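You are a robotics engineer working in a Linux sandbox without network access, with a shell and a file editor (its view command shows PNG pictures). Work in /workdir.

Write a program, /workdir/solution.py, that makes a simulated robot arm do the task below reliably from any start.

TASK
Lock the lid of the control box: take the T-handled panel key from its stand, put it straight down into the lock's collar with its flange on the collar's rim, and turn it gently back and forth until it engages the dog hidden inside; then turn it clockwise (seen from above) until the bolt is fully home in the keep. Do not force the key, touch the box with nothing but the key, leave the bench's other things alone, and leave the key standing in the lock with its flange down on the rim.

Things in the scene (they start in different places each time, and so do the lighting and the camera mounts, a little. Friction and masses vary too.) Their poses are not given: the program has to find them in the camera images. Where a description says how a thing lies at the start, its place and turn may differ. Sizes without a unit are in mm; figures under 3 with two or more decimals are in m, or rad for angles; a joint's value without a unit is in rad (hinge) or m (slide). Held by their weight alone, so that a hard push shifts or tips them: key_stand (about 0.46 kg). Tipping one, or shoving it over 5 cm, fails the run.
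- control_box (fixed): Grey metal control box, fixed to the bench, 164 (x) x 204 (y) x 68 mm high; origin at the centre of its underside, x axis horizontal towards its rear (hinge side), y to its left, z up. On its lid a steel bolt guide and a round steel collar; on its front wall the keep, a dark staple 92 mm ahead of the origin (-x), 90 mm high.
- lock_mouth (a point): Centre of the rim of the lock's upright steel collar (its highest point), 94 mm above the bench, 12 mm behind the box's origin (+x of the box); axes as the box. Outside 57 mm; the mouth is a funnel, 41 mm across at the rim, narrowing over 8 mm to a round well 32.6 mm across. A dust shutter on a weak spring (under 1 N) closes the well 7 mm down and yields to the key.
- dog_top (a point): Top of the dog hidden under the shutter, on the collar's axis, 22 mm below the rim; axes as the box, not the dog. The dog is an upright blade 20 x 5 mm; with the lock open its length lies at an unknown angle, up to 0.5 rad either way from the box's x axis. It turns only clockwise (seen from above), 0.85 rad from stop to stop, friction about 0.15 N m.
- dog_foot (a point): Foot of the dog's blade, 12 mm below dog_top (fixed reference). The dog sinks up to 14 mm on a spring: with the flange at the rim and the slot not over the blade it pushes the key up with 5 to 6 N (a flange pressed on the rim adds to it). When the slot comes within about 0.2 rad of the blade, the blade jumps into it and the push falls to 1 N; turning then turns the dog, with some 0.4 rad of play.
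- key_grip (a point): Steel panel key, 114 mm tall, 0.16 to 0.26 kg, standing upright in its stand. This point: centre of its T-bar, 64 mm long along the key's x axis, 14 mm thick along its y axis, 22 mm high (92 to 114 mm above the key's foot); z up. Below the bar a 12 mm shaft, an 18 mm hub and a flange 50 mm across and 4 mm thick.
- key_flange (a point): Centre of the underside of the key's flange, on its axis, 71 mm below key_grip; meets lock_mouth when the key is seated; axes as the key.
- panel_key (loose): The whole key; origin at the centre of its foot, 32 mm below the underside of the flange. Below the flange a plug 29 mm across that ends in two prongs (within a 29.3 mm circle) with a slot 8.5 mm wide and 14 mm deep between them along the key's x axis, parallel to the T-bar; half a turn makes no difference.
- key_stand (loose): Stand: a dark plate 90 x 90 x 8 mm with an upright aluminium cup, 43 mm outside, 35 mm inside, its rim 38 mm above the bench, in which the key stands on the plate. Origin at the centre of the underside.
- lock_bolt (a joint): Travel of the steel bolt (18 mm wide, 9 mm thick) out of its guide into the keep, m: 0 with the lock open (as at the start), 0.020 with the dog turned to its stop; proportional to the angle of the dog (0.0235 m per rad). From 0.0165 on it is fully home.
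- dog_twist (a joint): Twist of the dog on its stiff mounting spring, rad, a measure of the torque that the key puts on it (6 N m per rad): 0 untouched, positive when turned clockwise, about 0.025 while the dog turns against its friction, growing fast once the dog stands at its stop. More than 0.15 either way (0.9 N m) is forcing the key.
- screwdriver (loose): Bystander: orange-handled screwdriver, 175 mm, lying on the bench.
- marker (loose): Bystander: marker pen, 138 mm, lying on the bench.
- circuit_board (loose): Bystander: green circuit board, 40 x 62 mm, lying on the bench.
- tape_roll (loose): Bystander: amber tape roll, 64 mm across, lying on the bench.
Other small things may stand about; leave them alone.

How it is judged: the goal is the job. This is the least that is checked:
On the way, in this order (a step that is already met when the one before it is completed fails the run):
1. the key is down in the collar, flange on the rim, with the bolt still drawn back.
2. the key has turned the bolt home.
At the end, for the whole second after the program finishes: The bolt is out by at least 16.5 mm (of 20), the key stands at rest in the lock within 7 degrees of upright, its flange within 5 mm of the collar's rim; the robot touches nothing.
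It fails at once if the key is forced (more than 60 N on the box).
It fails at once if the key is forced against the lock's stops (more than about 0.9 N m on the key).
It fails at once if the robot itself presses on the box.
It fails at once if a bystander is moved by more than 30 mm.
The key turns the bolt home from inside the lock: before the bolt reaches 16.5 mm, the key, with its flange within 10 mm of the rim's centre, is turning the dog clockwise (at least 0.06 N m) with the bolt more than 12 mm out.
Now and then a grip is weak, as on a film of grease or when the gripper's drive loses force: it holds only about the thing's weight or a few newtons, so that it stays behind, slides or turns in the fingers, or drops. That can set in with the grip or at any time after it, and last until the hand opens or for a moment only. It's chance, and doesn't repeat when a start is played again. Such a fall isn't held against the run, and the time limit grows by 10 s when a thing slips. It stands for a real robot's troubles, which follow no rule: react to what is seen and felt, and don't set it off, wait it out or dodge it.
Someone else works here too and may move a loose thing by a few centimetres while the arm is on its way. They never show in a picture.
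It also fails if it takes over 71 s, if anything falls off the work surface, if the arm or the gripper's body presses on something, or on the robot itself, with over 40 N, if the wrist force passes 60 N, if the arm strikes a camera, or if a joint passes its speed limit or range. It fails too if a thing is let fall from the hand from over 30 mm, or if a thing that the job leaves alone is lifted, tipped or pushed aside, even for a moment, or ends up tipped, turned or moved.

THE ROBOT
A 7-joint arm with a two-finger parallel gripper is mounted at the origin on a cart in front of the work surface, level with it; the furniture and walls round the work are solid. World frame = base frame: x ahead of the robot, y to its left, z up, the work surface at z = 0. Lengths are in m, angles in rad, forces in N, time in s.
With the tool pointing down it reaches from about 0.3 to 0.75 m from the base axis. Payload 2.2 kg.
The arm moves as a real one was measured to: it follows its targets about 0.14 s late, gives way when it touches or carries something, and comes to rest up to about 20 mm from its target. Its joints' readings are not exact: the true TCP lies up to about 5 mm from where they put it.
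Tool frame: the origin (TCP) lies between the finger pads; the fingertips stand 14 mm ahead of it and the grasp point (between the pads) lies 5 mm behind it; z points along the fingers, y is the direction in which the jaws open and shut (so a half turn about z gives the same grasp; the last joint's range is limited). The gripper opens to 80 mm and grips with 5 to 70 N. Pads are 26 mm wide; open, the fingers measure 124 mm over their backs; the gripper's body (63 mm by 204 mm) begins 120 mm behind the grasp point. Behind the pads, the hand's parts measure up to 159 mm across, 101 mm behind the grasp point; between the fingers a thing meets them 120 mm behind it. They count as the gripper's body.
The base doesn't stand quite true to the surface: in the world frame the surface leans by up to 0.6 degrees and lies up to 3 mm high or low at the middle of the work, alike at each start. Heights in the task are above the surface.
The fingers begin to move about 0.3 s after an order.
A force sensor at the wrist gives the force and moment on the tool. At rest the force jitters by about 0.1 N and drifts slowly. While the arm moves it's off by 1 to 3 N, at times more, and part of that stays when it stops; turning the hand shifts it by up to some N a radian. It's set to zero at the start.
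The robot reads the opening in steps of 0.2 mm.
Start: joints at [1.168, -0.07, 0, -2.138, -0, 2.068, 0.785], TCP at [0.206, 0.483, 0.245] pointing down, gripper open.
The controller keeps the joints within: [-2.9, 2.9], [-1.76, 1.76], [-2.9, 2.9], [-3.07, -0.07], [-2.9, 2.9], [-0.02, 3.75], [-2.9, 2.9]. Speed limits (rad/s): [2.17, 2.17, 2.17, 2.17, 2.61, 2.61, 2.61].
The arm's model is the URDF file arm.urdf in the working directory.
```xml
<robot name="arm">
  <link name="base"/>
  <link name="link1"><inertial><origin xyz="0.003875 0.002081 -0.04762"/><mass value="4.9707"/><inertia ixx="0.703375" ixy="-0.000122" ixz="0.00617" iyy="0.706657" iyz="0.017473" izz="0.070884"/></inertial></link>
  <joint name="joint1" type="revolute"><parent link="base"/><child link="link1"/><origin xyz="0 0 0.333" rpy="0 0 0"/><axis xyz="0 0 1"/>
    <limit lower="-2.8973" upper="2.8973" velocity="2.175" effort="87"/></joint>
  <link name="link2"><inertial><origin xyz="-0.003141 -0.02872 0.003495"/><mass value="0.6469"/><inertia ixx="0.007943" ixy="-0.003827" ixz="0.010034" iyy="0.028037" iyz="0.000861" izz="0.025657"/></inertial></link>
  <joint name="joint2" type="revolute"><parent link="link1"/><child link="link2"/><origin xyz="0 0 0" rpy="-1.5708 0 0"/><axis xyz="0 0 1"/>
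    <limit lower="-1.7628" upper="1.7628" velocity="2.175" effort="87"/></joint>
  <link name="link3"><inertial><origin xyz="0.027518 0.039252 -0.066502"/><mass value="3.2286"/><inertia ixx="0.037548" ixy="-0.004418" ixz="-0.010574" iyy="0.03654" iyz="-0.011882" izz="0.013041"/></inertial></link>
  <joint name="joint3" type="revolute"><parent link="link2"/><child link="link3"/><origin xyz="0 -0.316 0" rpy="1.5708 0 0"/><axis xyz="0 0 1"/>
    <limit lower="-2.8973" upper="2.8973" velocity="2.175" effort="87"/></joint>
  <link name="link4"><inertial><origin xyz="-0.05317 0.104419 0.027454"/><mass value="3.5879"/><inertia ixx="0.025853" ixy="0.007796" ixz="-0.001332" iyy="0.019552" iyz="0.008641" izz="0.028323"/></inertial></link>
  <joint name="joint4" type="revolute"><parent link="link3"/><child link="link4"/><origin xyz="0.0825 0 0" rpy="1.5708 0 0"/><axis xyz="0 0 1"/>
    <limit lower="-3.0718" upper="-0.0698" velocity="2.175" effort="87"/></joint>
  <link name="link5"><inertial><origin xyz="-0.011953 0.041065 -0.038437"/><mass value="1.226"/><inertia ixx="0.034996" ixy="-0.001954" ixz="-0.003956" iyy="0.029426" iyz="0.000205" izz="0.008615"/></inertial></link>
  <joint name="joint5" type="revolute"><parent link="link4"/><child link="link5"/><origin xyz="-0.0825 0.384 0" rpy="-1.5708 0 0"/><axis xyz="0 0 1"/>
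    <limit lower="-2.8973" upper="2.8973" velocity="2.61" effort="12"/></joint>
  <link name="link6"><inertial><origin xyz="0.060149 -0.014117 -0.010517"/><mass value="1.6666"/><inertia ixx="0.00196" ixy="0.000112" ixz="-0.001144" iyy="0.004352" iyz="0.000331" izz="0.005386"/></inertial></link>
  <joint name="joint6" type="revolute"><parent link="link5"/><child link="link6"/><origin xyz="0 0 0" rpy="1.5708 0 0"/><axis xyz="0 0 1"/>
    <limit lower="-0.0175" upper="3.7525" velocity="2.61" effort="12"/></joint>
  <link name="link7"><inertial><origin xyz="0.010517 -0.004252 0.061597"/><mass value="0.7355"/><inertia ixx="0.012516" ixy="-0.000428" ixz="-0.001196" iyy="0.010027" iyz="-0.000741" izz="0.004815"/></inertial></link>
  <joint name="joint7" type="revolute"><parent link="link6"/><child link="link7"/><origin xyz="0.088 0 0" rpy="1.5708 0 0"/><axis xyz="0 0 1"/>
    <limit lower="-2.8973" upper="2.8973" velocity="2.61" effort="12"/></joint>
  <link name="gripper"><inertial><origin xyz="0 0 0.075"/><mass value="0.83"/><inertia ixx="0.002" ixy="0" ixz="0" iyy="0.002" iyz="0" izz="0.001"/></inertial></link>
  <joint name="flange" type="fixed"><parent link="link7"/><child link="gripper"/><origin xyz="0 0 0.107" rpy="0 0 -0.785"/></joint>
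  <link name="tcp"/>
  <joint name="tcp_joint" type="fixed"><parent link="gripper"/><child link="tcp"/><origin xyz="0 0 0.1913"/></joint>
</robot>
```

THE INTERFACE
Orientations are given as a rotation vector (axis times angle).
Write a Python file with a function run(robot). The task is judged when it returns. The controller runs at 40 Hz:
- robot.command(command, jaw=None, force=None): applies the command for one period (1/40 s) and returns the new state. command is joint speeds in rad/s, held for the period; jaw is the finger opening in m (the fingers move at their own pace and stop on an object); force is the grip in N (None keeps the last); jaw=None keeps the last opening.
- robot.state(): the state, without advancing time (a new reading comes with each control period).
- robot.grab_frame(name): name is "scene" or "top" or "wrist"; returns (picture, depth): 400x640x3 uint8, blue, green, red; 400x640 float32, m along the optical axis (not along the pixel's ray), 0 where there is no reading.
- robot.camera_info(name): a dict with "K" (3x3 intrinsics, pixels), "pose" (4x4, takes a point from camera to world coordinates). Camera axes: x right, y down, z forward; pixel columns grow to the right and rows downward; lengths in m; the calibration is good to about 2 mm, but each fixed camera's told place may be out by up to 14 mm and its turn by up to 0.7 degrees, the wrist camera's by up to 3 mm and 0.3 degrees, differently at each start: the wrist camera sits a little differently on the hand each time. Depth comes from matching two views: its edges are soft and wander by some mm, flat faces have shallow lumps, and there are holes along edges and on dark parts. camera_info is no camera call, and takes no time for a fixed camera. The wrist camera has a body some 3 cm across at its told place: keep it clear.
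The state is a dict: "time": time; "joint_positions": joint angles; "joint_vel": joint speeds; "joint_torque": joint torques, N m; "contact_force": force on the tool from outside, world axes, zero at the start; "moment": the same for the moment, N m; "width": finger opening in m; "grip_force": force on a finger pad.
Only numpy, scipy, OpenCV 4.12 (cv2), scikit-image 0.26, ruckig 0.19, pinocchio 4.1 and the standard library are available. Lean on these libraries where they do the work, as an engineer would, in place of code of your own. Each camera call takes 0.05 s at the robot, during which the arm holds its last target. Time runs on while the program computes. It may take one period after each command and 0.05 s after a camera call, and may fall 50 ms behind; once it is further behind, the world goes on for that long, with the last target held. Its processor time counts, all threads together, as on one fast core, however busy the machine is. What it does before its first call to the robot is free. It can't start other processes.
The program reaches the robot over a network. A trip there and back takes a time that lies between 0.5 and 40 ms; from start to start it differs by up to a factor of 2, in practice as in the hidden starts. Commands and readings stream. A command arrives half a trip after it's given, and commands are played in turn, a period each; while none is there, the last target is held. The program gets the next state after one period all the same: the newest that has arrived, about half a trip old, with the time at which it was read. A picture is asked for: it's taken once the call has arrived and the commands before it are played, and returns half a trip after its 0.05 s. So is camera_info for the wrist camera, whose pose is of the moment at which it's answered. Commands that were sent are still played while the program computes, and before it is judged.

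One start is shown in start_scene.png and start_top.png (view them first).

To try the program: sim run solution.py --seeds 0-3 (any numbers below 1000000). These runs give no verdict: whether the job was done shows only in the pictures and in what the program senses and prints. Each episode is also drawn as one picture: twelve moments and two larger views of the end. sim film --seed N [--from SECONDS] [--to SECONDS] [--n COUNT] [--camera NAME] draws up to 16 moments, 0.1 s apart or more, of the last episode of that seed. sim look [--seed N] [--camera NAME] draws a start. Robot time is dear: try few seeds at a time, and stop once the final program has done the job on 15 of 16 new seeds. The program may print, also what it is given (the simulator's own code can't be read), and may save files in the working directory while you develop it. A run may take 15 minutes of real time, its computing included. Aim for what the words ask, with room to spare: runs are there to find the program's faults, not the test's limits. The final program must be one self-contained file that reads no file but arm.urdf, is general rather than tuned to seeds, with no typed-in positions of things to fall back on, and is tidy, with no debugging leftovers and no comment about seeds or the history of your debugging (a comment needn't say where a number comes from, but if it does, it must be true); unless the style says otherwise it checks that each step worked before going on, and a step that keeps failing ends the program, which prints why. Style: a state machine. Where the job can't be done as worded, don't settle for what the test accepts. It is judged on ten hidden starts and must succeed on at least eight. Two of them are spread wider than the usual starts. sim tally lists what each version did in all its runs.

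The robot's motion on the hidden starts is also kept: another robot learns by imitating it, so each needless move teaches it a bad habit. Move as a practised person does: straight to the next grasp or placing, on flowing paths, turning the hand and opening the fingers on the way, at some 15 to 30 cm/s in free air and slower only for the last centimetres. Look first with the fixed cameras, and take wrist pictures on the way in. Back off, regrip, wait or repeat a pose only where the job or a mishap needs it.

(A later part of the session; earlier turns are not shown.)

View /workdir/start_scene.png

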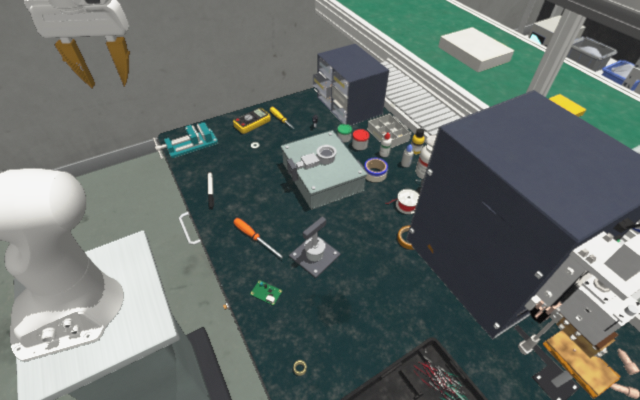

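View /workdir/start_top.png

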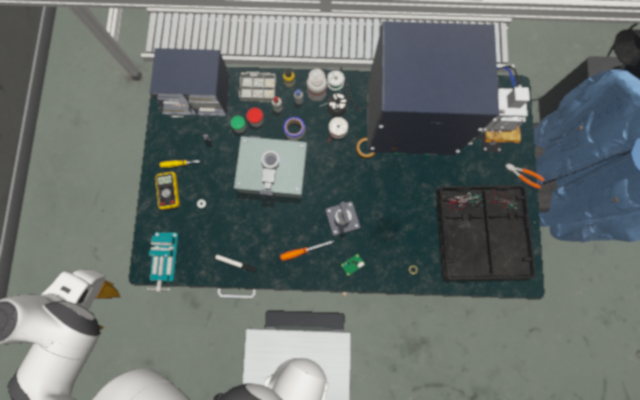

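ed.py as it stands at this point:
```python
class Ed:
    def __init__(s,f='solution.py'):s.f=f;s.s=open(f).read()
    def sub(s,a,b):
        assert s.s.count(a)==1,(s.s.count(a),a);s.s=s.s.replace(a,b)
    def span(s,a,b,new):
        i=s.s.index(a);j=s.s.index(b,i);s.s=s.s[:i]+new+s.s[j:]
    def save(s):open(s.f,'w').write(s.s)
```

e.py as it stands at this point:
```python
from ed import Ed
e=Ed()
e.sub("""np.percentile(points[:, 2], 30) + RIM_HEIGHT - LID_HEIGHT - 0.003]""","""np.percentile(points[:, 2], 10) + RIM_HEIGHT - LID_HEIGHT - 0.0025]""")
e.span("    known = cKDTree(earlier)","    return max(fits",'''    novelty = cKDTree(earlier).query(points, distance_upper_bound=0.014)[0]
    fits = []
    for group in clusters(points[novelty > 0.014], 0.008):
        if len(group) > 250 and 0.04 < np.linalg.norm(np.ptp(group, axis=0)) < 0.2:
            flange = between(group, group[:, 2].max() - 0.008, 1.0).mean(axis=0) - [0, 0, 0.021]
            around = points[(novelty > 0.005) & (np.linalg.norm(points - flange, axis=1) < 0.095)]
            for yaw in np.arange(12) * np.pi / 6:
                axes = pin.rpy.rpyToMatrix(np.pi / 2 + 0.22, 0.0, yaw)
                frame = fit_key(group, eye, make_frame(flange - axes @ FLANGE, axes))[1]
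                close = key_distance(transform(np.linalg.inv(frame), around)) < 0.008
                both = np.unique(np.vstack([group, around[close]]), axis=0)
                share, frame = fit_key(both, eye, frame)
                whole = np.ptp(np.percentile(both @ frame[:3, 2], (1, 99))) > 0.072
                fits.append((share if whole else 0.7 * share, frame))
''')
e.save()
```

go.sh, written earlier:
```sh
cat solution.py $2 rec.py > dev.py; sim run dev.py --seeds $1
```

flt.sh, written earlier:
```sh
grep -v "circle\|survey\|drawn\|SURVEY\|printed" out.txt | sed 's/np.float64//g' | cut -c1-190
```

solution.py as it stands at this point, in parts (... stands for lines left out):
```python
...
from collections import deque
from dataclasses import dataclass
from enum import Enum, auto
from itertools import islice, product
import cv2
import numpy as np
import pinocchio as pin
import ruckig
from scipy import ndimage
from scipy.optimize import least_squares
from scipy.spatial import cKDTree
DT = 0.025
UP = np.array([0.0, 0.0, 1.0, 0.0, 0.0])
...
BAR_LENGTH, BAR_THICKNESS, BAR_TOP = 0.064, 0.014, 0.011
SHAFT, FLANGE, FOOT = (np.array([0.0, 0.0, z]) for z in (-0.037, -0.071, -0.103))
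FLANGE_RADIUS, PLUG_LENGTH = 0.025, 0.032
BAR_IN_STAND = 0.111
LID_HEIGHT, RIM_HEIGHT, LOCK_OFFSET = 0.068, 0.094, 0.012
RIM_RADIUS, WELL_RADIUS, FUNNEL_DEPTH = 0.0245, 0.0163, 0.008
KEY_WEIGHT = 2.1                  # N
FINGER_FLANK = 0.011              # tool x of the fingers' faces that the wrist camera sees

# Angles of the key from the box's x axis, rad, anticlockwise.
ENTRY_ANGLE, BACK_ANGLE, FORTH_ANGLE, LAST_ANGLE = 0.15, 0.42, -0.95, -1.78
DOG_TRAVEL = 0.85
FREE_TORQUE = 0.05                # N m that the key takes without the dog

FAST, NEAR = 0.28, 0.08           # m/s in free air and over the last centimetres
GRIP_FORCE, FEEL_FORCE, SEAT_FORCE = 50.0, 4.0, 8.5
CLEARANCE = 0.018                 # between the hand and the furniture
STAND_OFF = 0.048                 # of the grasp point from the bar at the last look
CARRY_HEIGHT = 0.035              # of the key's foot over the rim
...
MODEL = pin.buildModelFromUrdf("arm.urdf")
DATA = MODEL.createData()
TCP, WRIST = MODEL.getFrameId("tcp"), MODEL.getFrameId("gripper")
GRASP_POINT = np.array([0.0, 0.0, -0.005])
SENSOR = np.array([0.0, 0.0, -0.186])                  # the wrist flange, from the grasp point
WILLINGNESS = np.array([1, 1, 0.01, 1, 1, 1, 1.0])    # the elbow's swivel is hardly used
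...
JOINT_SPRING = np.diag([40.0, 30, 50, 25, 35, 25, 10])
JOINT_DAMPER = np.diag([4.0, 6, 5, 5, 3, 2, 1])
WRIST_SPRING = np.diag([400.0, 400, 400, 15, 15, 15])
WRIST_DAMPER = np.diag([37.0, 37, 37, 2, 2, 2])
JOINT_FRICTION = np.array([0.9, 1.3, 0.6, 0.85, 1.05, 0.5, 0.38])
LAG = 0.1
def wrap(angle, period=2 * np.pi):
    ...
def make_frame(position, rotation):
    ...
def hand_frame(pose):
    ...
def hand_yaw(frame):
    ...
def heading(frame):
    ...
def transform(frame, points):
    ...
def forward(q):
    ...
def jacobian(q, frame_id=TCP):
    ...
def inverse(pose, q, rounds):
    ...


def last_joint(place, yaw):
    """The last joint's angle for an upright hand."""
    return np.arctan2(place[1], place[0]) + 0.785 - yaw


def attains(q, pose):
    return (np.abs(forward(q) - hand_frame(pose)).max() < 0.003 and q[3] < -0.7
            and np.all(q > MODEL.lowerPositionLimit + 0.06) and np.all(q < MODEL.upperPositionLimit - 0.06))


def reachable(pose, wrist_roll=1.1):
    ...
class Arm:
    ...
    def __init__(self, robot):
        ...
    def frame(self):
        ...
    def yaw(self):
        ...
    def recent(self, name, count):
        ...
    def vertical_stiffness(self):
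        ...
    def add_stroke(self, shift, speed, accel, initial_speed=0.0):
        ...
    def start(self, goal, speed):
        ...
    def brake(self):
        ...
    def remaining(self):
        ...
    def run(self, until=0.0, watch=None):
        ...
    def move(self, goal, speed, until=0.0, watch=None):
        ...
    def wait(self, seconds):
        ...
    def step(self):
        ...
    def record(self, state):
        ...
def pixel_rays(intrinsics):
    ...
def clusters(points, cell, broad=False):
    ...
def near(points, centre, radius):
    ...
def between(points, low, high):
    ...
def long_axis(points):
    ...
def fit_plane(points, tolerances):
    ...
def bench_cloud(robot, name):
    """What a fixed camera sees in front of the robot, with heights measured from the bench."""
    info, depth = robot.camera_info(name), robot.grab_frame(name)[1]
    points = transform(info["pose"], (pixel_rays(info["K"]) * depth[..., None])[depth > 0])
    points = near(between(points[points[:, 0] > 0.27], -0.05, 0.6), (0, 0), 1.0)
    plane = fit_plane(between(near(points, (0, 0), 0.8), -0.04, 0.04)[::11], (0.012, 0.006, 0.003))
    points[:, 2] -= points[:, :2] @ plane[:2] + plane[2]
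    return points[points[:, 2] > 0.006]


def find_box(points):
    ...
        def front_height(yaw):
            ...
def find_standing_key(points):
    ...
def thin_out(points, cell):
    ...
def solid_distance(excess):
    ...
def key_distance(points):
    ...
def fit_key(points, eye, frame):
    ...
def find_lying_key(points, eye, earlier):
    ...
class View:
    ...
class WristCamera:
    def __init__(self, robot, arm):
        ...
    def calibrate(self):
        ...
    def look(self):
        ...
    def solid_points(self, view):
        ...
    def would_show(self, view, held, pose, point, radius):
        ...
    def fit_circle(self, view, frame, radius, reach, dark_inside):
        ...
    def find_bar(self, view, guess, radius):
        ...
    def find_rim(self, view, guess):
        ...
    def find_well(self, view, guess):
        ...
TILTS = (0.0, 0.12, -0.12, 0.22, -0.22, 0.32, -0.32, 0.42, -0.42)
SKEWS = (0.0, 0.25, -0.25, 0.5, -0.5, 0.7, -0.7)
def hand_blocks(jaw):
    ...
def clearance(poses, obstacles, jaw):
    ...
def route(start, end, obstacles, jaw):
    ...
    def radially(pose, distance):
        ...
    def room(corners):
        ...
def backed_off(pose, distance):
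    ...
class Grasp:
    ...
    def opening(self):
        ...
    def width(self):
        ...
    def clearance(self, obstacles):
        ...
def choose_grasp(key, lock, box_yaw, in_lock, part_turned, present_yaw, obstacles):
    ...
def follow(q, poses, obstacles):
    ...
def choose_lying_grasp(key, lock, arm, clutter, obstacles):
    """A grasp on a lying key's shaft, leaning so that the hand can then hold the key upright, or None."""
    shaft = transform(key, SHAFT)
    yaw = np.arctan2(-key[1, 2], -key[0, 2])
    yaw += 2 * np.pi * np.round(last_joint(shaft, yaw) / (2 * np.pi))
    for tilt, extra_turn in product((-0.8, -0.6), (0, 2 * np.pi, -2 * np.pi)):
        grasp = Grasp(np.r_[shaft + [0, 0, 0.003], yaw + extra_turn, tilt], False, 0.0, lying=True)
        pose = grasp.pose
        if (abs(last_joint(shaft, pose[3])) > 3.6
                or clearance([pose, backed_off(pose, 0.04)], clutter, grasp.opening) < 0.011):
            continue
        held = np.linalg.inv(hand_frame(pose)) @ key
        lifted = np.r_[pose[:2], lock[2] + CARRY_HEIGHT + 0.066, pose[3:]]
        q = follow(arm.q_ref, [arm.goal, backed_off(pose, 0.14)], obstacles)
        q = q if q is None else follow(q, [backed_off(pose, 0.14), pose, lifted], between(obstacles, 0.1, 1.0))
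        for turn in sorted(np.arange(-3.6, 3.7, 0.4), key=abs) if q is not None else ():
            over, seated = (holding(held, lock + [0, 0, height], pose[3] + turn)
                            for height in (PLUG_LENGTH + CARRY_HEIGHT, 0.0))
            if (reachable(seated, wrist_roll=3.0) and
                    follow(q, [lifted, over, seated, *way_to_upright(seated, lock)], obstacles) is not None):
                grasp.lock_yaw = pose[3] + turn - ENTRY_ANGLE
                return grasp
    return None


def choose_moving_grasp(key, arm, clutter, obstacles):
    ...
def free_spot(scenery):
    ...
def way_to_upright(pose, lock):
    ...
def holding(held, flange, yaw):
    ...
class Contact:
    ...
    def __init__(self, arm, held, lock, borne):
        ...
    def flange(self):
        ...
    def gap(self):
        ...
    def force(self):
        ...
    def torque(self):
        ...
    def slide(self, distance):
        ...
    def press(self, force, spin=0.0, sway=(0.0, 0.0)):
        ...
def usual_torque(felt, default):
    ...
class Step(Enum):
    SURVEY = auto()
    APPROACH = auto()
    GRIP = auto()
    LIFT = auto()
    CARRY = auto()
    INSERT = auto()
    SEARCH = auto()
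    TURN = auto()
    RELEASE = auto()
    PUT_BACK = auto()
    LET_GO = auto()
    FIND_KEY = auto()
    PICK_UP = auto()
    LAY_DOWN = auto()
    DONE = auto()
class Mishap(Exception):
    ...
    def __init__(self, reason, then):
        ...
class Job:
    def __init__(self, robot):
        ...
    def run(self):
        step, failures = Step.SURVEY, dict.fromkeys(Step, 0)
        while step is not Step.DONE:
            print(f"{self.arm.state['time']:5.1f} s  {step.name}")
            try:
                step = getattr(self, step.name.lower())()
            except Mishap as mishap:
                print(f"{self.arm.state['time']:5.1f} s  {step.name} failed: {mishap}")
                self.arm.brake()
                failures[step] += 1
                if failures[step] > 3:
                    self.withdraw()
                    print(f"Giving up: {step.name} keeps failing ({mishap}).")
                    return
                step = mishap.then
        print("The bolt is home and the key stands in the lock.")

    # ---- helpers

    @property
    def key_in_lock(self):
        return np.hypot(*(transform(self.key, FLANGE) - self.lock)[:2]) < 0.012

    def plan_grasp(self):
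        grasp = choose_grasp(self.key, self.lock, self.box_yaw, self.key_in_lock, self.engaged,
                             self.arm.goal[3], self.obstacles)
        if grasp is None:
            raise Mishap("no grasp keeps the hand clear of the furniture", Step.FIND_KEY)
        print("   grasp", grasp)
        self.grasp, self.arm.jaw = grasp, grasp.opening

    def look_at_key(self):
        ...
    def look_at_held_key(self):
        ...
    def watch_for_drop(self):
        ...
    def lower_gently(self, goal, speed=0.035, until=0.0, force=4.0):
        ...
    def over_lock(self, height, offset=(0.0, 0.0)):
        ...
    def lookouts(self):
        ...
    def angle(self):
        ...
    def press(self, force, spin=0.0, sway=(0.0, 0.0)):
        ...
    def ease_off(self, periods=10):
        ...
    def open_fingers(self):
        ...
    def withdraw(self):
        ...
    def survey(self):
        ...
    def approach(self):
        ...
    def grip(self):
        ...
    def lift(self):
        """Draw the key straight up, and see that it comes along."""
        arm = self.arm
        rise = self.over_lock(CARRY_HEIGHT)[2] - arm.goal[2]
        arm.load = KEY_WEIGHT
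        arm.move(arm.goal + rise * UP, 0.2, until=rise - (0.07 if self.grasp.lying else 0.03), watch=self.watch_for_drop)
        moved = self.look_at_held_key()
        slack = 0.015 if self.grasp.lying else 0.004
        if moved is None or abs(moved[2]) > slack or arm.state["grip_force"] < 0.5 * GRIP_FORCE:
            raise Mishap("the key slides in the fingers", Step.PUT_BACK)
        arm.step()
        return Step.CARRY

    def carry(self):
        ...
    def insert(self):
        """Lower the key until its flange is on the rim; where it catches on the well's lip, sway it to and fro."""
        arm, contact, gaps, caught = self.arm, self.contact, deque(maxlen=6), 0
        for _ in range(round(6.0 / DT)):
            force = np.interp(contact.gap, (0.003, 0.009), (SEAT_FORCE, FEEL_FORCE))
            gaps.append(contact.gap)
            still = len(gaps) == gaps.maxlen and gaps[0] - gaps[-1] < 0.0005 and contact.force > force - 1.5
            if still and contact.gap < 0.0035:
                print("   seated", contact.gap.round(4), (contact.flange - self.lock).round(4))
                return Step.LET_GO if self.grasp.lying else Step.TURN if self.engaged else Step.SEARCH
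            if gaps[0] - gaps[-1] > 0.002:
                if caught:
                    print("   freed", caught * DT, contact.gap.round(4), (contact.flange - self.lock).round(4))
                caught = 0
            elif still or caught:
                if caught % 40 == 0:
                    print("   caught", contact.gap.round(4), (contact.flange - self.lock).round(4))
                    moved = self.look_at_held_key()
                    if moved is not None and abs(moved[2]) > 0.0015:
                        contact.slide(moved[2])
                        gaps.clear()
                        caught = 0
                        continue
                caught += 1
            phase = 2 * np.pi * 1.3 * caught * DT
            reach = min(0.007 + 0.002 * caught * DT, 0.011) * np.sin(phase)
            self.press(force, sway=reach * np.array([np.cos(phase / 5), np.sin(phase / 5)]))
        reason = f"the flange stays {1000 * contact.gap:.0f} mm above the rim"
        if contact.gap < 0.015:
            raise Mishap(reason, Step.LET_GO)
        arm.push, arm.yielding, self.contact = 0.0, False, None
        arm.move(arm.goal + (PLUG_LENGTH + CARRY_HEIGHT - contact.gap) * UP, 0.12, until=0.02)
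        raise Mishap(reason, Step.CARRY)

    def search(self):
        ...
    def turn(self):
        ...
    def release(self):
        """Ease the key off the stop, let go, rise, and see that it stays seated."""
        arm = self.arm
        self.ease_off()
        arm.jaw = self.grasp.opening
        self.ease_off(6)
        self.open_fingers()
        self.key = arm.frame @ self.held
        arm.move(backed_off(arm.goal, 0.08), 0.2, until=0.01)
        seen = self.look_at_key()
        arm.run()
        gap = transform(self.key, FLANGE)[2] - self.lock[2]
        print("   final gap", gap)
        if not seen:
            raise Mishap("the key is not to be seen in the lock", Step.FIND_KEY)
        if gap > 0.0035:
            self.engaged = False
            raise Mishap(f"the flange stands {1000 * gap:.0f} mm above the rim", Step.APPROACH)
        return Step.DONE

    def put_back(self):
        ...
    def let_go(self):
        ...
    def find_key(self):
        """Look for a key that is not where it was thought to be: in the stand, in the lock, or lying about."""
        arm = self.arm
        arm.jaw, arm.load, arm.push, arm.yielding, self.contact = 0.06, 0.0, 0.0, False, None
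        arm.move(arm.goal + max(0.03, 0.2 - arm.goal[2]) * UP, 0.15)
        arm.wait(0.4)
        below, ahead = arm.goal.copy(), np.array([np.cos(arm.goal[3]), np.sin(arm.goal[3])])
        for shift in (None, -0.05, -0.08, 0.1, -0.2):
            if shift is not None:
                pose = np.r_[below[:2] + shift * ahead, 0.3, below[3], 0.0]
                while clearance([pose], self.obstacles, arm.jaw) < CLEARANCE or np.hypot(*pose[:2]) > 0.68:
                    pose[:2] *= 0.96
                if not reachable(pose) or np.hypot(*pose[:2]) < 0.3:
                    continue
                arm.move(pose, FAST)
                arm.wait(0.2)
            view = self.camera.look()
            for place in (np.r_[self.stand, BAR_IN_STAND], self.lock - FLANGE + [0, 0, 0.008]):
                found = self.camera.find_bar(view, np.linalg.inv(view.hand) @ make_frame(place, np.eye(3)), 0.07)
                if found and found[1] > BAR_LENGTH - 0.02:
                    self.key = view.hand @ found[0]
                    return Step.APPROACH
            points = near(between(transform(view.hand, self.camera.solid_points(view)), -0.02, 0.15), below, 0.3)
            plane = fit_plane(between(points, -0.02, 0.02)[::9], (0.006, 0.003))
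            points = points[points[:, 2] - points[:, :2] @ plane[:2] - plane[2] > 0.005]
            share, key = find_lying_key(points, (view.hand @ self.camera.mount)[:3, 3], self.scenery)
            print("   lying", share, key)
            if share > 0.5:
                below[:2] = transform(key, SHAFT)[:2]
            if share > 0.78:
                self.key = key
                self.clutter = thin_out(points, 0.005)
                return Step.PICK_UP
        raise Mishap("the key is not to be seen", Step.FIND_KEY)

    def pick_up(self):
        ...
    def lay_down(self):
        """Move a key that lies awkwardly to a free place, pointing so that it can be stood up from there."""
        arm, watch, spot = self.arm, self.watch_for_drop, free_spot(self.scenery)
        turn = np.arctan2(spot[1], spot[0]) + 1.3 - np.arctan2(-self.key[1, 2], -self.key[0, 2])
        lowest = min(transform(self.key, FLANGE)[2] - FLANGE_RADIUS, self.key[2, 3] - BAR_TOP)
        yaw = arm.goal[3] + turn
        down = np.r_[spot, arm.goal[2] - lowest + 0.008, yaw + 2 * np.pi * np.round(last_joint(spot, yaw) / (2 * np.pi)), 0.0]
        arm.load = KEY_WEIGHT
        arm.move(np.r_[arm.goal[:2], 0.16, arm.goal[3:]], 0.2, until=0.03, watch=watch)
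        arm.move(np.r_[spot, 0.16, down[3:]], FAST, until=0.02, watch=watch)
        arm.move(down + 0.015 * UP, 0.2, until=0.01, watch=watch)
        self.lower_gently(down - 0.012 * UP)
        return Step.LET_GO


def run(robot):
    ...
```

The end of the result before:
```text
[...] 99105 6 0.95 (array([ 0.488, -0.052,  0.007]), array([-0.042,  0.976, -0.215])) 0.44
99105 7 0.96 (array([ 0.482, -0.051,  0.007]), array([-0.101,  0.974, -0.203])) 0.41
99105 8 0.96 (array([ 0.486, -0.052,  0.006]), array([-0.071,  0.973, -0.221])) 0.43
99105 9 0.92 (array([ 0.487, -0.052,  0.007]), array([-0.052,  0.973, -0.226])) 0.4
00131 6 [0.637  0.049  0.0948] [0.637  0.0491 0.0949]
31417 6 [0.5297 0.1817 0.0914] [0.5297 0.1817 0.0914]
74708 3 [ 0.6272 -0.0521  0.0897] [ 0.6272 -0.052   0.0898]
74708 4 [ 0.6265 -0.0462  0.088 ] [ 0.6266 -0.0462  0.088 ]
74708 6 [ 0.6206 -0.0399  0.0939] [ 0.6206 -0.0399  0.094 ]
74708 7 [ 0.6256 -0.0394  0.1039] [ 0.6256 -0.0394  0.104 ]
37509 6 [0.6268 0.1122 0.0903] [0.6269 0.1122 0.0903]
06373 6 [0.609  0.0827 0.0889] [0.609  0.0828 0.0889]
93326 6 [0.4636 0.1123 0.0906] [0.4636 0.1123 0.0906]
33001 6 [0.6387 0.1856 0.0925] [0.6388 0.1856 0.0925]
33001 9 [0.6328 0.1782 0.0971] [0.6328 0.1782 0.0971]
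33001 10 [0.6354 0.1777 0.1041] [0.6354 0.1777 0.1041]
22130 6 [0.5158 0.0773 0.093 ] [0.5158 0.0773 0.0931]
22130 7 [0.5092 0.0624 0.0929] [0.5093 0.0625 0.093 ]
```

```bash
cd /workdir; cp solution.py v3_debug.py; cat > e.py <<'E'
from ed import Ed
import re
e=Ed()
e.sub("""                if caught:
                    print("   freed", caught * DT, contact.gap.round(4), (contact.flange - self.lock).round(4))
""","")
e.s=re.sub(r'(?m)^ *print\("   .*\n','',e.s)
e.sub("""            points = near(between(transform(view.hand, self.camera.solid_points(view)), -0.02, 0.15), below, 0.3)
""","""            points = near(between(transform(view.hand, self.camera.solid_points(view)), -0.02, 0.15), below, 0.3)
            points = points[points[:, 0] > BENCH_START]
""")
e.sub("points[points[:, 0] > 0.27], -0.05","points[points[:, 0] > BENCH_START], -0.05")
e.sub("""FINGER_FLANK =""","""BENCH_START = 0.27                # world x beyond which the cameras show the bench and not the robot's base
FINGER_FLANK =""")
e.sub("""        arm.move(arm.goal + rise * UP, 0.2, until=rise - (0.07 if self.grasp.lying else 0.03), watch=self.watch_for_drop)
        moved = self.look_at_held_key()
        slack = 0.015 if self.grasp.lying else 0.004
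""","""        trial, slack = (0.07, 0.015) if self.grasp.lying else (0.03, 0.004)
        arm.move(arm.goal + rise * UP, 0.2, until=rise - trial, watch=self.watch_for_drop)
        moved = self.look_at_held_key()
""")
e.sub("""        down = np.r_[spot, arm.goal[2] - lowest + 0.008, yaw + 2 * np.pi * np.round(last_joint(spot, yaw) / (2 * np.pi)), 0.0]
""","""        down = np.r_[spot, arm.goal[2] - lowest + 0.008, unwound(spot, arm.goal[3] + turn), 0.0]
""")
e.sub("""        yaw = arm.goal[3] + turn
""","")
e.sub("""    yaw = np.arctan2(-key[1, 2], -key[0, 2])
    yaw += 2 * np.pi * np.round(last_joint(shaft, yaw) / (2 * np.pi))
""","""    yaw = unwound(shaft, np.arctan2(-key[1, 2], -key[0, 2]))
""")
e.sub('''def attains(''','''def unwound(place, yaw):
    """The same heading with the last joint nearest the middle of its range."""
    return yaw + 2 * np.pi * np.round(last_joint(place, yaw) / (2 * np.pi))


def attains(''')
e.sub("""        print("The bolt is home and the key stands in the lock.")
""","""        print(f"The bolt is home: the key met the stop after {self.turned:.2f} rad under load, "
              f"and stands with its flange {1000 * abs(self.flange_gap):.1f} mm from the rim.")
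""")
e.sub('''    def plan_grasp(self):''','''    @property
    def flange_gap(self):
        return transform(self.key, FLANGE)[2] - self.lock[2]

    def plan_grasp(self):''')
e.sub("""        gap = transform(self.key, FLANGE)[2] - self.lock[2]
""","")
e.sub("""        if gap > 0.0035:
            self.engaged = False
            raise Mishap(f"the flange stands {1000 * gap:.0f} mm""","""        if self.flange_gap > 0.0035:
            self.engaged = False
            raise Mishap(f"the flange stands {1000 * self.flange_gap:.0f} mm""")
e.save()
E
python3 e.py; awk 'length>120{print FILENAME":"FNR": "length}' solution.py; grep -n "print(" solution.py; python3 -m pyflakes solution.py 2>&1 | head; python3 - <<'E'
import re,ast
s=open('solution.py').read()
t=ast.parse(s)
names=set(n.id for n in ast.walk(t) if isinstance(n,ast.Name))|set(n.name for n in ast.walk(t) if isinstance(n,(ast.FunctionDef,ast.ClassDef)))|set(n.attr for n in ast.walk(t) if isinstance(n,ast.Attribute) and isinstance(n.ctx,ast.Store))
print([n for n in names if len(re.findall(r'\b'+n+r'\b',s))<2])
E
sed -n '/def release/,/def put_back/p' solution.py
```

```text
832:            print(f"{self.arm.state['time']:5.1f} s  {step.name}")
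836:                print(f"{self.arm.state['time']:5.1f} s  {step.name} failed: {mishap}")
841:                    print(f"Giving up: {step.name} keeps failing ({mishap}).")
844:        print(f"The bolt is home: the key met the stop after {self.turned:.2f} rad under load, "
['current_velocity', 'getattr', 'dict', 'next', 'Exception', 'let_go', 'survey', 'pick_up', 'max_acceleration', 'lift', 'insert', 'map', 'search', 'max_jerk', 'carry', 'put_back', 'release', 'super', 'approach', 'find_key', 'lay_down', 'target_position', 'max_velocity']
    def release(self):
        """Ease the key off the stop, let go, rise, and see that it stays seated."""
        arm = self.arm
        self.ease_off()
        arm.jaw = self.grasp.opening
        self.ease_off(6)
        self.open_fingers()
        self.key = arm.frame @ self.held
        arm.move(backed_off(arm.goal, 0.08), 0.2, until=0.01)
        seen = self.look_at_key()
        arm.run()
        if not seen:
            raise Mishap("the key is not to be seen in the lock", Step.FIND_KEY)
        if self.flange_gap > 0.0035:
            self.engaged = False
            raise Mishap(f"the flange stands {1000 * self.flange_gap:.0f} mm above the rim", Step.APPROACH)
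        return Step.DONE

    def put_back(self):
```

```bash
cd /workdir; cat > moved.py <<'E'

_sv=Job.survey
def _s(self):
    r=_sv(self);a=(self.key[0,3]*1e4)%6.283
    d=0.045*np.array([np.cos(a),np.sin(a)]);print('   offset',d,self.key[:3,3]);self.key[:2,3]+=d;self.stand=self.key[:2,3].copy();return r
Job.survey=_s
_lk=Job.look_at_key
def _l(self):
    r=_lk(self);print('   key',round(self.arm.state['time'],2),self.key[:3,3].round(4),round(r,4));return r
Job.look_at_key=_l
E
cat > ends.py <<'E'

_cg=choose_grasp
_G=Grasp
class Grasp(_G):
    def clearance(self,o):
        return _G.clearance(self,o) if self.by_ends else -1.0
_pg=Job.plan_grasp
def _p(self):
    _pg(self);print('   ',self.grasp)
Job.plan_grasp=_p
E
sh go.sh 19-21 moved.py > out.txt; sh flt.sh; sh go.sh 22 ends.py > out.txt; sh flt.sh
```

```text
seed 19: ran (16.67 s, 0.05 s of it while the program computed)
  peaks (forces smoothed over 0.04 s; joint_speed as a share of its limit): {'wrist_N': 8.9, 'joint_speed': 0.5}
       offset [ 0.03584512 -0.02720528] [ 0.4033037  -0.13023587  0.111     ]
      0.2 s  APPROACH
       key 3.08 [ 0.407  -0.1368  0.1095] 0.0589
       key 3.53 [ 0.4062 -0.1374  0.1097] 0.0606
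      4.0 s  GRIP
      4.8 s  LIFT
      5.2 s  CARRY
      8.4 s  INSERT
      9.8 s  SEARCH
     11.7 s  TURN
     13.8 s  RELEASE
       key 15.14 [0.653  0.1768 0.1642] 0.0596
    The bolt is home: the key met the stop after 0.96 rad under load, and stands with its flange 0.6 mm from the rim.
    log 96423
seed 20: ran (16.9 s, 0.06 s of it while the program computed)
  peaks (forces smoothed over 0.04 s; joint_speed as a share of its limit): {'wrist_N': 6.81, 'joint_speed': 0.35}
       offset [-0.02937927 -0.03408605] [ 0.580321  -0.2590809  0.111    ]
      0.2 s  APPROACH
       key 3.69 [ 0.5863 -0.2483  0.113 ] 0.0584
       key 4.29 [ 0.5869 -0.2483  0.1131] 0.0599
      4.8 s  GRIP
      5.6 s  LIFT
      6.0 s  CARRY
      8.5 s  INSERT
     10.9 s  SEARCH
     12.0 s  TURN
     14.0 s  RELEASE
       key 15.38 [0.6252 0.1293 0.1656] 0.0601
    The bolt is home: the key met the stop after 0.93 rad under load, and stands with its flange 0.1 mm from the rim.
    log 08619
seed 21: ran (20.13 s, 0.06 s of it while the program computed)
  peaks (forces smoothed over 0.04 s; joint_speed as a share of its limit): {'wrist_N': 8.26, 'joint_speed': 0.57}
       offset [-0.04351092 -0.01148043] [ 0.63429466 -0.24353594  0.111     ]
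      0.2 s  APPROACH
       key 3.64 [ 0.634  -0.2447  0.1131] 0.0584
       key 6.3 [ 0.6345 -0.2448  0.113 ] 0.0595
      7.0 s  GRIP
      7.8 s  LIFT
      8.2 s  CARRY
     10.7 s  INSERT
     12.5 s  SEARCH
     15.2 s  TURN
     17.2 s  RELEASE
       key 18.61 [0.558  0.1185 0.1635] 0.06
    The bolt is home: the key met the stop after 0.94 rad under load, and stands with its flange 1.3 mm from the rim.
    log 29501
3 run
seed 22: ran (16.7 s, 0.08 s of it while the program computed)
  peaks (forces smoothed over 0.04 s; joint_speed as a share of its limit): {'wrist_N': 7.94, 'joint_speed': 0.42}
      0.2 s  APPROACH
        Grasp(pose=array([ 0.38413121, -0.35130036,  0.111     ,  1.4881642 ,  0.        ]), by_ends=True, skew=0.0, lock_yaw=(1.898157314441076), room=(1.0), lying=False)
      4.7 s  GRIP
      5.3 s  LIFT
      5.7 s  CARRY
      8.5 s  INSERT
     10.5 s  SEARCH
     11.9 s  TURN
     13.8 s  RELEASE
    The bolt is home: the key met the stop after 0.92 rad under load, and stands with its flange 0.5 mm from the rim.
    log 12358
1 run
```

```bash
cd /workdir; md5sum solution.py; sim run solution.py --seeds 100-103 | tee f1.txt
```

```text
20f1f3be0fa928a4cc436f1c422963c5  solution.py
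seed 100: ran (15.75 s)
  peaks (forces smoothed over 0.04 s; joint_speed as a share of its limit): {'wrist_N': 7.37, 'joint_speed': 0.51}
  printed:
      0.0 s  SURVEY
      0.2 s  APPROACH
      4.4 s  GRIP
      5.2 s  LIFT
      5.7 s  CARRY
      7.9 s  INSERT
      9.6 s  SEARCH
     10.9 s  TURN
     12.9 s  RELEASE
    The bolt is home: the key met the stop after 0.93 rad under load, and stands with its flange 1.3 mm from the rim.
seed 101: ran (16.36 s)
  peaks (forces smoothed over 0.04 s; joint_speed as a share of its limit): {'wrist_N': 6.52, 'joint_speed': 0.36}
  printed:
      0.0 s  SURVEY
      0.2 s  APPROACH
      4.5 s  GRIP
      5.3 s  LIFT
      5.7 s  CARRY
      8.4 s  INSERT
     10.0 s  SEARCH
     11.5 s  TURN
     13.5 s  RELEASE
    The bolt is home: the key met the stop after 0.94 rad under load, and stands with its flange 0.8 mm from the rim.
seed 102: ran (16.47 s)
  peaks (forces smoothed over 0.04 s; joint_speed as a share of its limit): {'wrist_N': 7.12, 'joint_speed': 0.4}
  printed:
      0.0 s  SURVEY
      0.2 s  APPROACH
      4.5 s  GRIP
      5.3 s  LIFT
      5.7 s  CARRY
      8.1 s  INSERT
      9.6 s  SEARCH
     11.5 s  TURN
     13.6 s  RELEASE
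    The bolt is home: the key met the stop after 0.95 rad under load, and stands with its flange 1.1 mm from the rim.
seed 103: ran (15.39 s)
  peaks (forces smoothed over 0.04 s; joint_speed as a share of its limit): {'wrist_N': 7.44, 'joint_speed': 0.53}
  printed:
      0.0 s  SURVEY
      0.2 s  APPROACH
      3.9 s  GRIP
      4.7 s  LIFT
      5.1 s  CARRY
      7.1 s  INSERT
      8.8 s  SEARCH
     10.5 s  TURN
     12.5 s  RELEASE
    The bolt is home: the key met the stop after 0.93 rad under load, and stands with its flange 0.5 mm from the rim.
seed 100 drawn, picture: /workdir/pics/film_60_100.png
seed 101 drawn, picture: /workdir/pics/film_60_101.png
seed 102 drawn, picture: /workdir/pics/film_60_102.png
seed 103 drawn, picture: /workdir/pics/film_60_103.png
4 run
```

View /workdir/pics/film_60_100.png

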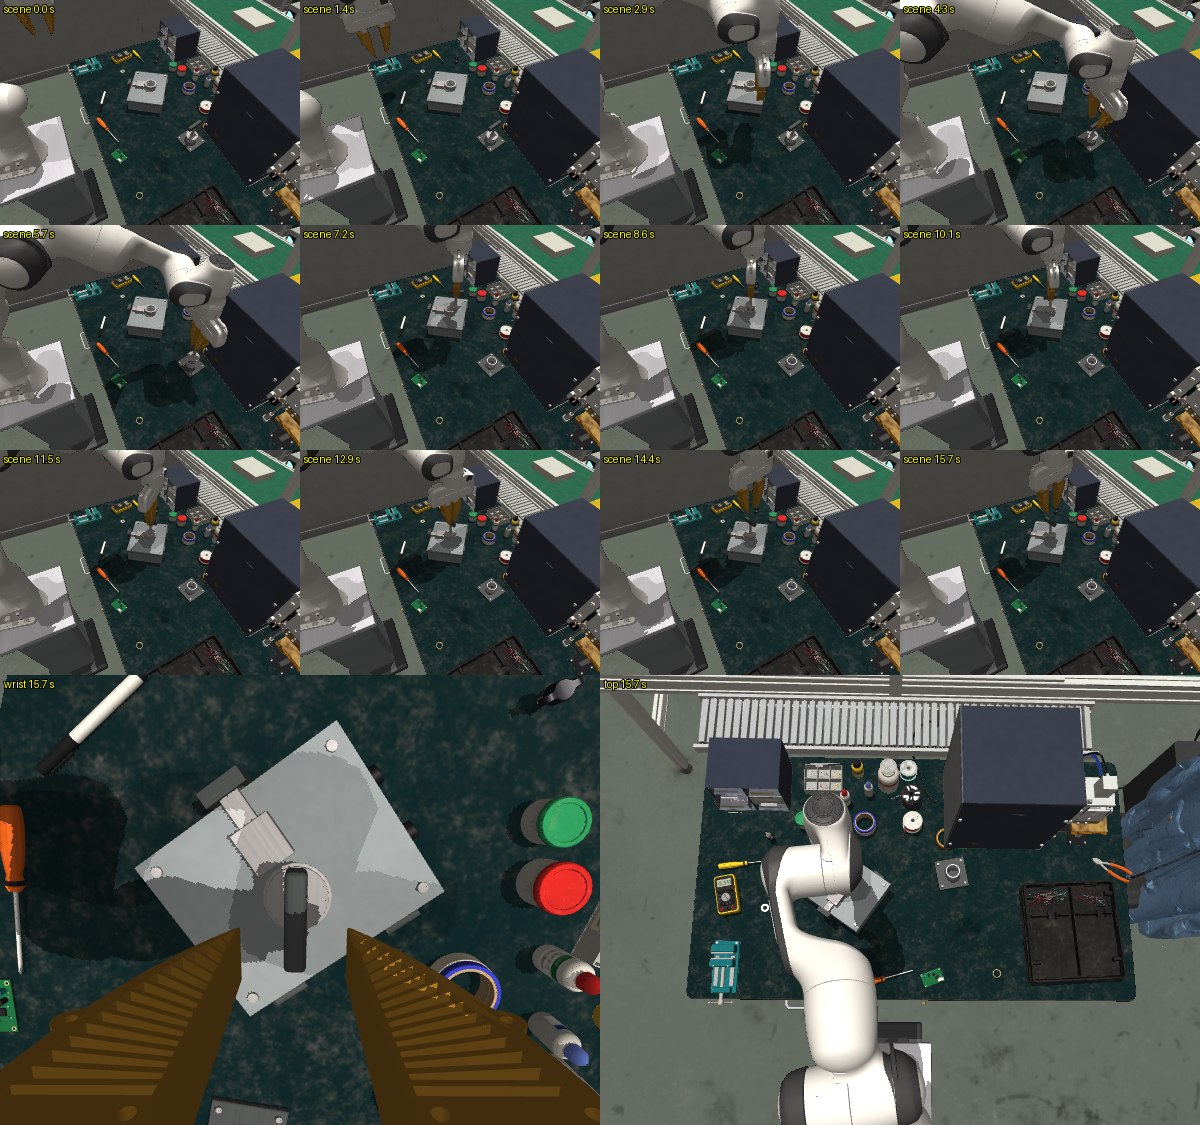

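```bash
cd /workdir; sim run solution.py --seeds 104-109 > f2.txt; grep -v "drawn\|printed\|SURVEY$" f2.txt
```

```text
seed 104: ran (16.49 s)
  peaks (forces smoothed over 0.04 s; joint_speed as a share of its limit): {'wrist_N': 9.06, 'joint_speed': 0.33}
      0.2 s  APPROACH
      3.9 s  GRIP
      4.7 s  LIFT
      5.1 s  CARRY
      7.5 s  INSERT
      9.4 s  SEARCH
     11.6 s  TURN
     13.6 s  RELEASE
    The bolt is home: the key met the stop after 0.93 rad under load, and stands with its flange 0.1 mm from the rim.
seed 105: ran (17.34 s)
  peaks (forces smoothed over 0.04 s; joint_speed as a share of its limit): {'wrist_N': 8.06, 'joint_speed': 0.48}
      0.2 s  APPROACH
      4.6 s  GRIP
      5.4 s  LIFT
      5.8 s  CARRY
      8.9 s  INSERT
     10.5 s  SEARCH
     12.4 s  TURN
     14.5 s  RELEASE
    The bolt is home: the key met the stop after 0.95 rad under load, and stands with its flange 0.6 mm from the rim.
seed 106: ran (18.42 s)
  peaks (forces smoothed over 0.04 s; joint_speed as a share of its limit): {'wrist_N': 6.67, 'joint_speed': 0.58}
      0.2 s  APPROACH
      4.5 s  GRIP
      5.2 s  LIFT
      5.7 s  CARRY
      8.5 s  INSERT
     11.0 s  SEARCH
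     13.5 s  TURN
     15.6 s  RELEASE
    The bolt is home: the key met the stop after 0.94 rad under load, and stands with its flange 1.3 mm from the rim.
seed 107: ran (19.54 s)
  peaks (forces smoothed over 0.04 s; joint_speed as a share of its limit): {'wrist_N': 8.12, 'joint_speed': 0.33}
      0.2 s  APPROACH
      4.3 s  GRIP
      5.0 s  LIFT
      5.4 s  LIFT failed: the key slides in the fingers
      5.4 s  PUT_BACK
      6.3 s  LET_GO
      6.9 s  APPROACH
      8.0 s  GRIP
      8.7 s  LIFT
      9.2 s  CARRY
     11.3 s  INSERT
     13.4 s  SEARCH
     14.6 s  TURN
     16.7 s  RELEASE
    The bolt is home: the key met the stop after 0.95 rad under load, and stands with its flange 0.7 mm from the rim.
seed 108: ran (17.54 s)
  peaks (forces smoothed over 0.04 s; joint_speed as a share of its limit): {'wrist_N': 8.42, 'joint_speed': 0.37}
      0.2 s  APPROACH
      4.6 s  GRIP
      5.4 s  LIFT
      5.8 s  CARRY
      8.8 s  INSERT
     11.3 s  SEARCH
     12.6 s  TURN
     14.7 s  RELEASE
    The bolt is home: the key met the stop after 0.94 rad under load, and stands with its flange 0.9 mm from the rim.
seed 109: ran (16.34 s)
  peaks (forces smoothed over 0.04 s; joint_speed as a share of its limit): {'wrist_N': 7.92, 'joint_speed': 0.49}
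      0.2 s  APPROACH
      3.8 s  GRIP
      4.6 s  LIFT
      5.0 s  CARRY
      7.9 s  INSERT
      9.5 s  SEARCH
     11.4 s  TURN
     13.5 s  RELEASE
    The bolt is home: the key met the stop after 0.95 rad under load, and stands with its flange 0.8 mm from the rim.
6 run
```

```bash
cd /workdir; sim run solution.py --seeds 110-115 > f3.txt; grep -v "drawn\|printed\|SURVEY$" f3.txt; sim tally | tail -5; ls -t pics | head -20
```

```text
seed 110: ran (16.8 s)
  peaks (forces smoothed over 0.04 s; joint_speed as a share of its limit): {'wrist_N': 7.66, 'joint_speed': 0.34}
      0.2 s  APPROACH
      4.4 s  GRIP
      5.2 s  LIFT
      5.6 s  CARRY
      8.5 s  INSERT
     10.1 s  SEARCH
     11.8 s  TURN
     13.9 s  RELEASE
    The bolt is home: the key met the stop after 0.96 rad under load, and stands with its flange 0.8 mm from the rim.
seed 111: ran (15.34 s)
  peaks (forces smoothed over 0.04 s; joint_speed as a share of its limit): {'wrist_N': 8.2, 'joint_speed': 0.44}
      0.2 s  APPROACH
      4.1 s  GRIP
      4.9 s  LIFT
      5.3 s  CARRY
      7.3 s  INSERT
      9.3 s  SEARCH
     10.5 s  TURN
     12.5 s  RELEASE
    The bolt is home: the key met the stop after 0.93 rad under load, and stands with its flange 0.5 mm from the rim.
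seed 112: ran (16.47 s)
  peaks (forces smoothed over 0.04 s; joint_speed as a share of its limit): {'wrist_N': 9.39, 'joint_speed': 0.62}
      0.2 s  APPROACH
      3.9 s  GRIP
      4.6 s  LIFT
      5.1 s  CARRY
      7.3 s  INSERT
      9.1 s  SEARCH
     11.5 s  TURN
     13.6 s  RELEASE
    The bolt is home: the key met the stop after 0.95 rad under load, and stands with its flange 1.3 mm from the rim.
seed 113: ran (17.59 s)
  peaks (forces smoothed over 0.04 s; joint_speed as a share of its limit): {'wrist_N': 8.07, 'joint_speed': 0.4}
      0.2 s  APPROACH
      4.3 s  GRIP
      5.1 s  LIFT
      5.5 s  CARRY
      8.2 s  INSERT
     10.2 s  SEARCH
     12.8 s  TURN
     14.7 s  RELEASE
    The bolt is home: the key met the stop after 0.92 rad under load, and stands with its flange 0.8 mm from the rim.
seed 114: ran (15.87 s)
  peaks (forces smoothed over 0.04 s; joint_speed as a share of its limit): {'wrist_N': 7.73, 'joint_speed': 0.37}
      0.2 s  APPROACH
      4.2 s  GRIP
      4.9 s  LIFT
      5.4 s  CARRY
      7.7 s  INSERT
      9.1 s  SEARCH
     10.9 s  TURN
     13.0 s  RELEASE
    The bolt is home: the key met the stop after 0.96 rad under load, and stands with its flange 0.8 mm from the rim.
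seed 115: ran (16.24 s)
  peaks (forces smoothed over 0.04 s; joint_speed as a share of its limit): {'wrist_N': 9.18, 'joint_speed': 0.4}
      0.2 s  APPROACH
      4.6 s  GRIP
      5.4 s  LIFT
      5.8 s  CARRY
      8.2 s  INSERT
      9.7 s  SEARCH
     11.3 s  TURN
     13.4 s  RELEASE
    The bolt is home: the key met the stop after 0.95 rad under load, and stands with its flange 0.4 mm from the rim.
6 run
version 12, dev.py: 4 runs, on seeds 1,10,12-13; peak wrist force 16 N, highest fall 107 mm, largest shift of a thing to be left alone 0 mm
version 13, dev.py: 4 runs, on seeds 1,13,17-18; peak wrist force 12 N, highest fall 108 mm, largest shift of a thing to be left alone 0 mm
version 14, dev.py: 3 runs, on seeds 19-21; peak wrist force 9 N, highest fall 0 mm, largest shift of a thing to be left alone 0 mm
version 15, dev.py: 1 runs, on seeds 22; peak wrist force 8 N, highest fall 0 mm, largest shift of a thing to be left alone 0 mm
version 16, solution.py as it stands: 16 runs, on seeds 100-115; peak wrist force 9 N, highest fall 0 mm, largest shift of a thing to be left alone 0 mm
film_72_115.png
film_72_114.png
film_72_113.png
film_72_112.png
film_72_111.png
film_72_110.png
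film_66_109.png
film_66_108.png
film_66_107.png
film_66_106.png
film_66_105.png
film_66_104.png
film_60_103.png
film_60_102.png
film_60_101.png
film_60_100.png
film_56_22.png
film_55_21.png
film_55_20.png
film_55_19.png
```

```bash
cd /workdir; python3 - <<'E'
import cv2,glob,numpy as np
ims=[]
for s in range(100,116):
    im=cv2.imread(glob.glob(f'pics/film_*_{s}.png')[0])[675:1045,100:500].copy()
    cv2.putText(im,str(s),(5,25),0,.8,(0,255,255),2);ims.append(im)
cv2.imwrite('pics/ends.png',np.vstack([np.hstack(ims[i:i+4]) for i in range(0,16,4)]))
E
md5sum solution.py; grep -n -i "seed\|debug\|open(\|^import\|^from" solution.py
```

View /workdir/pics/ends.png

```text
20f1f3be0fa928a4cc436f1c422963c5  solution.py
6:from collections import deque
7:from dataclasses import dataclass
8:from enum import Enum, auto
9:from itertools import islice, product
11:import cv2
12:import numpy as np
13:import pinocchio as pin
14:import ruckig
15:from scipy import ndimage
16:from scipy.optimize import least_squares
17:from scipy.spatial import cKDTree
```

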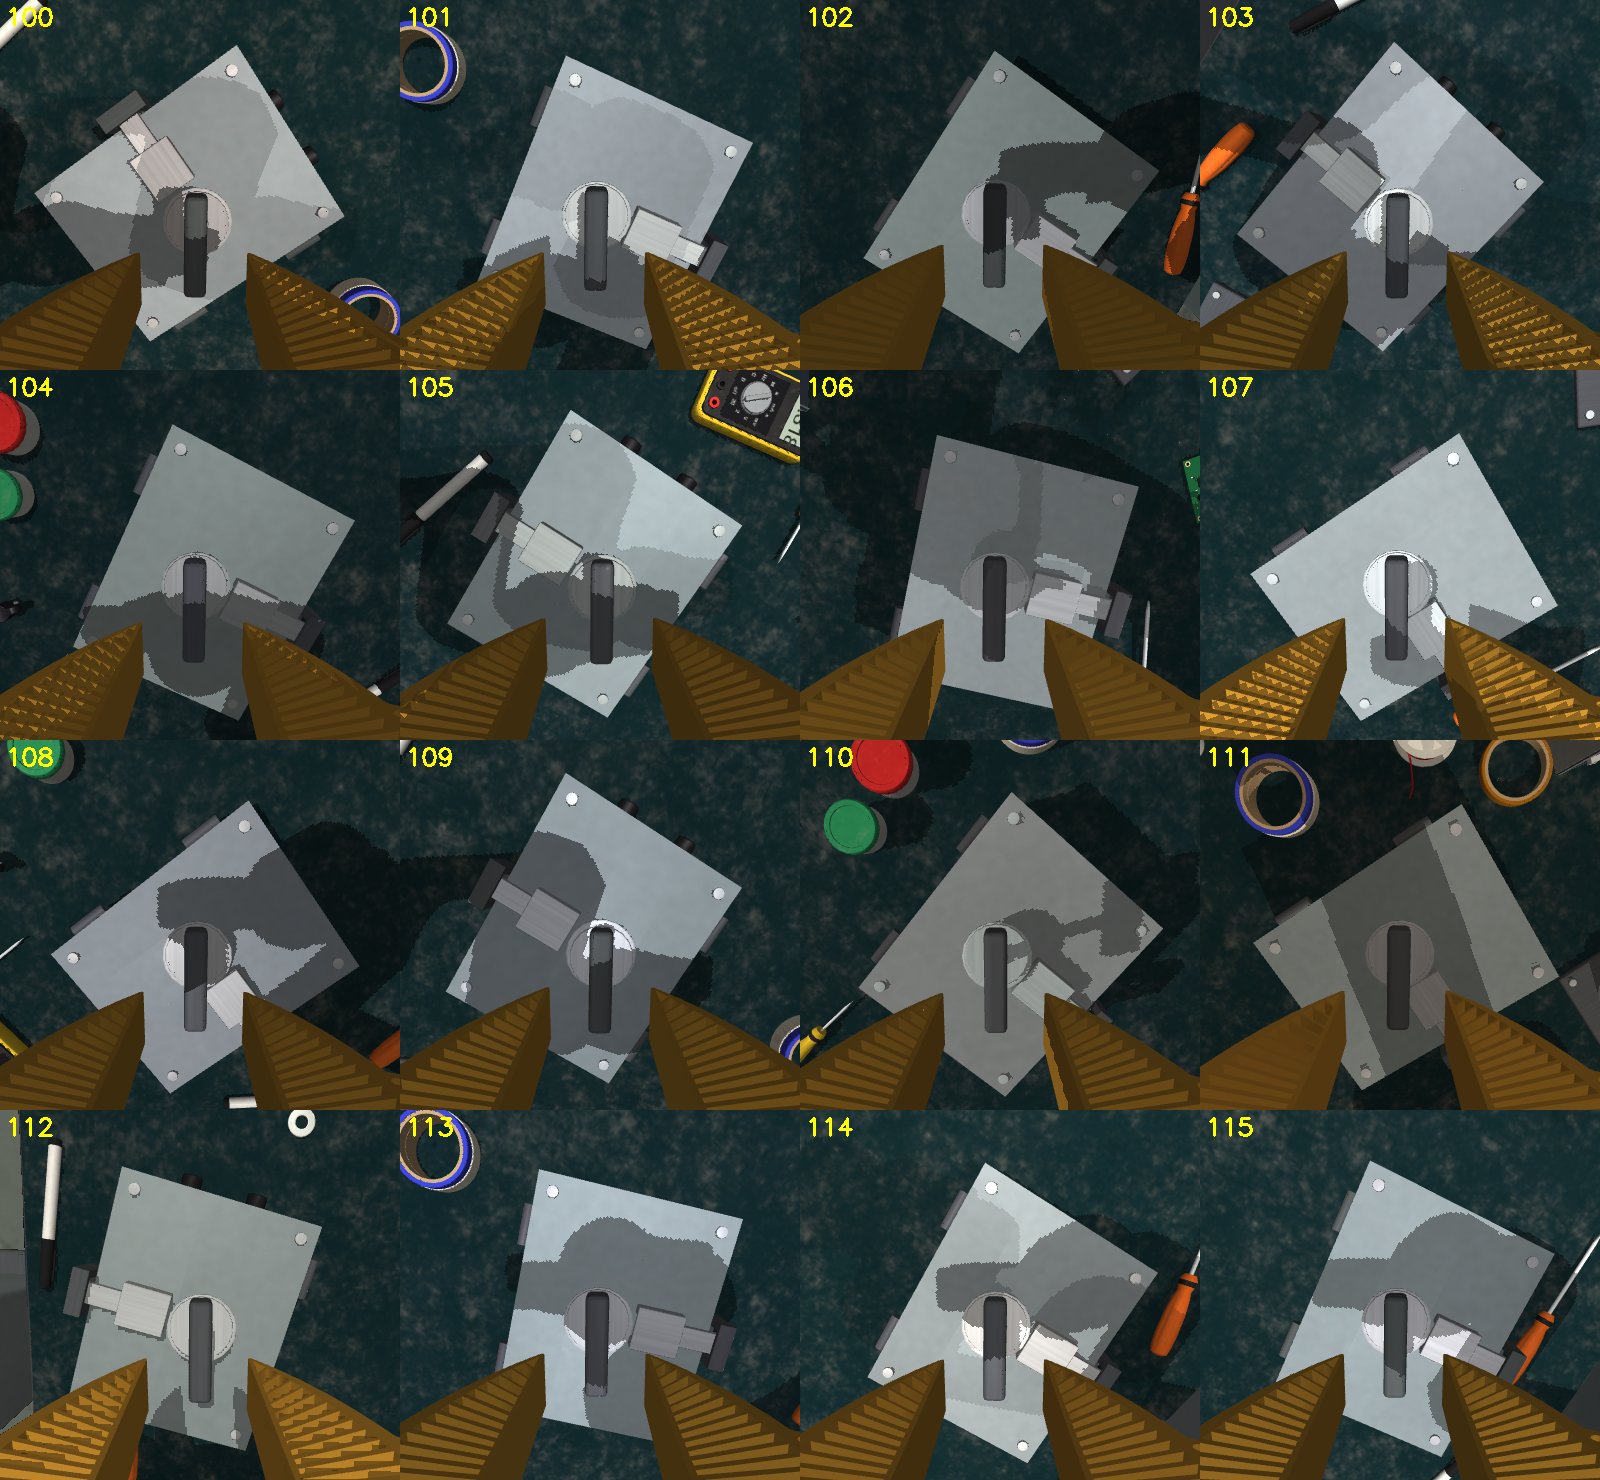

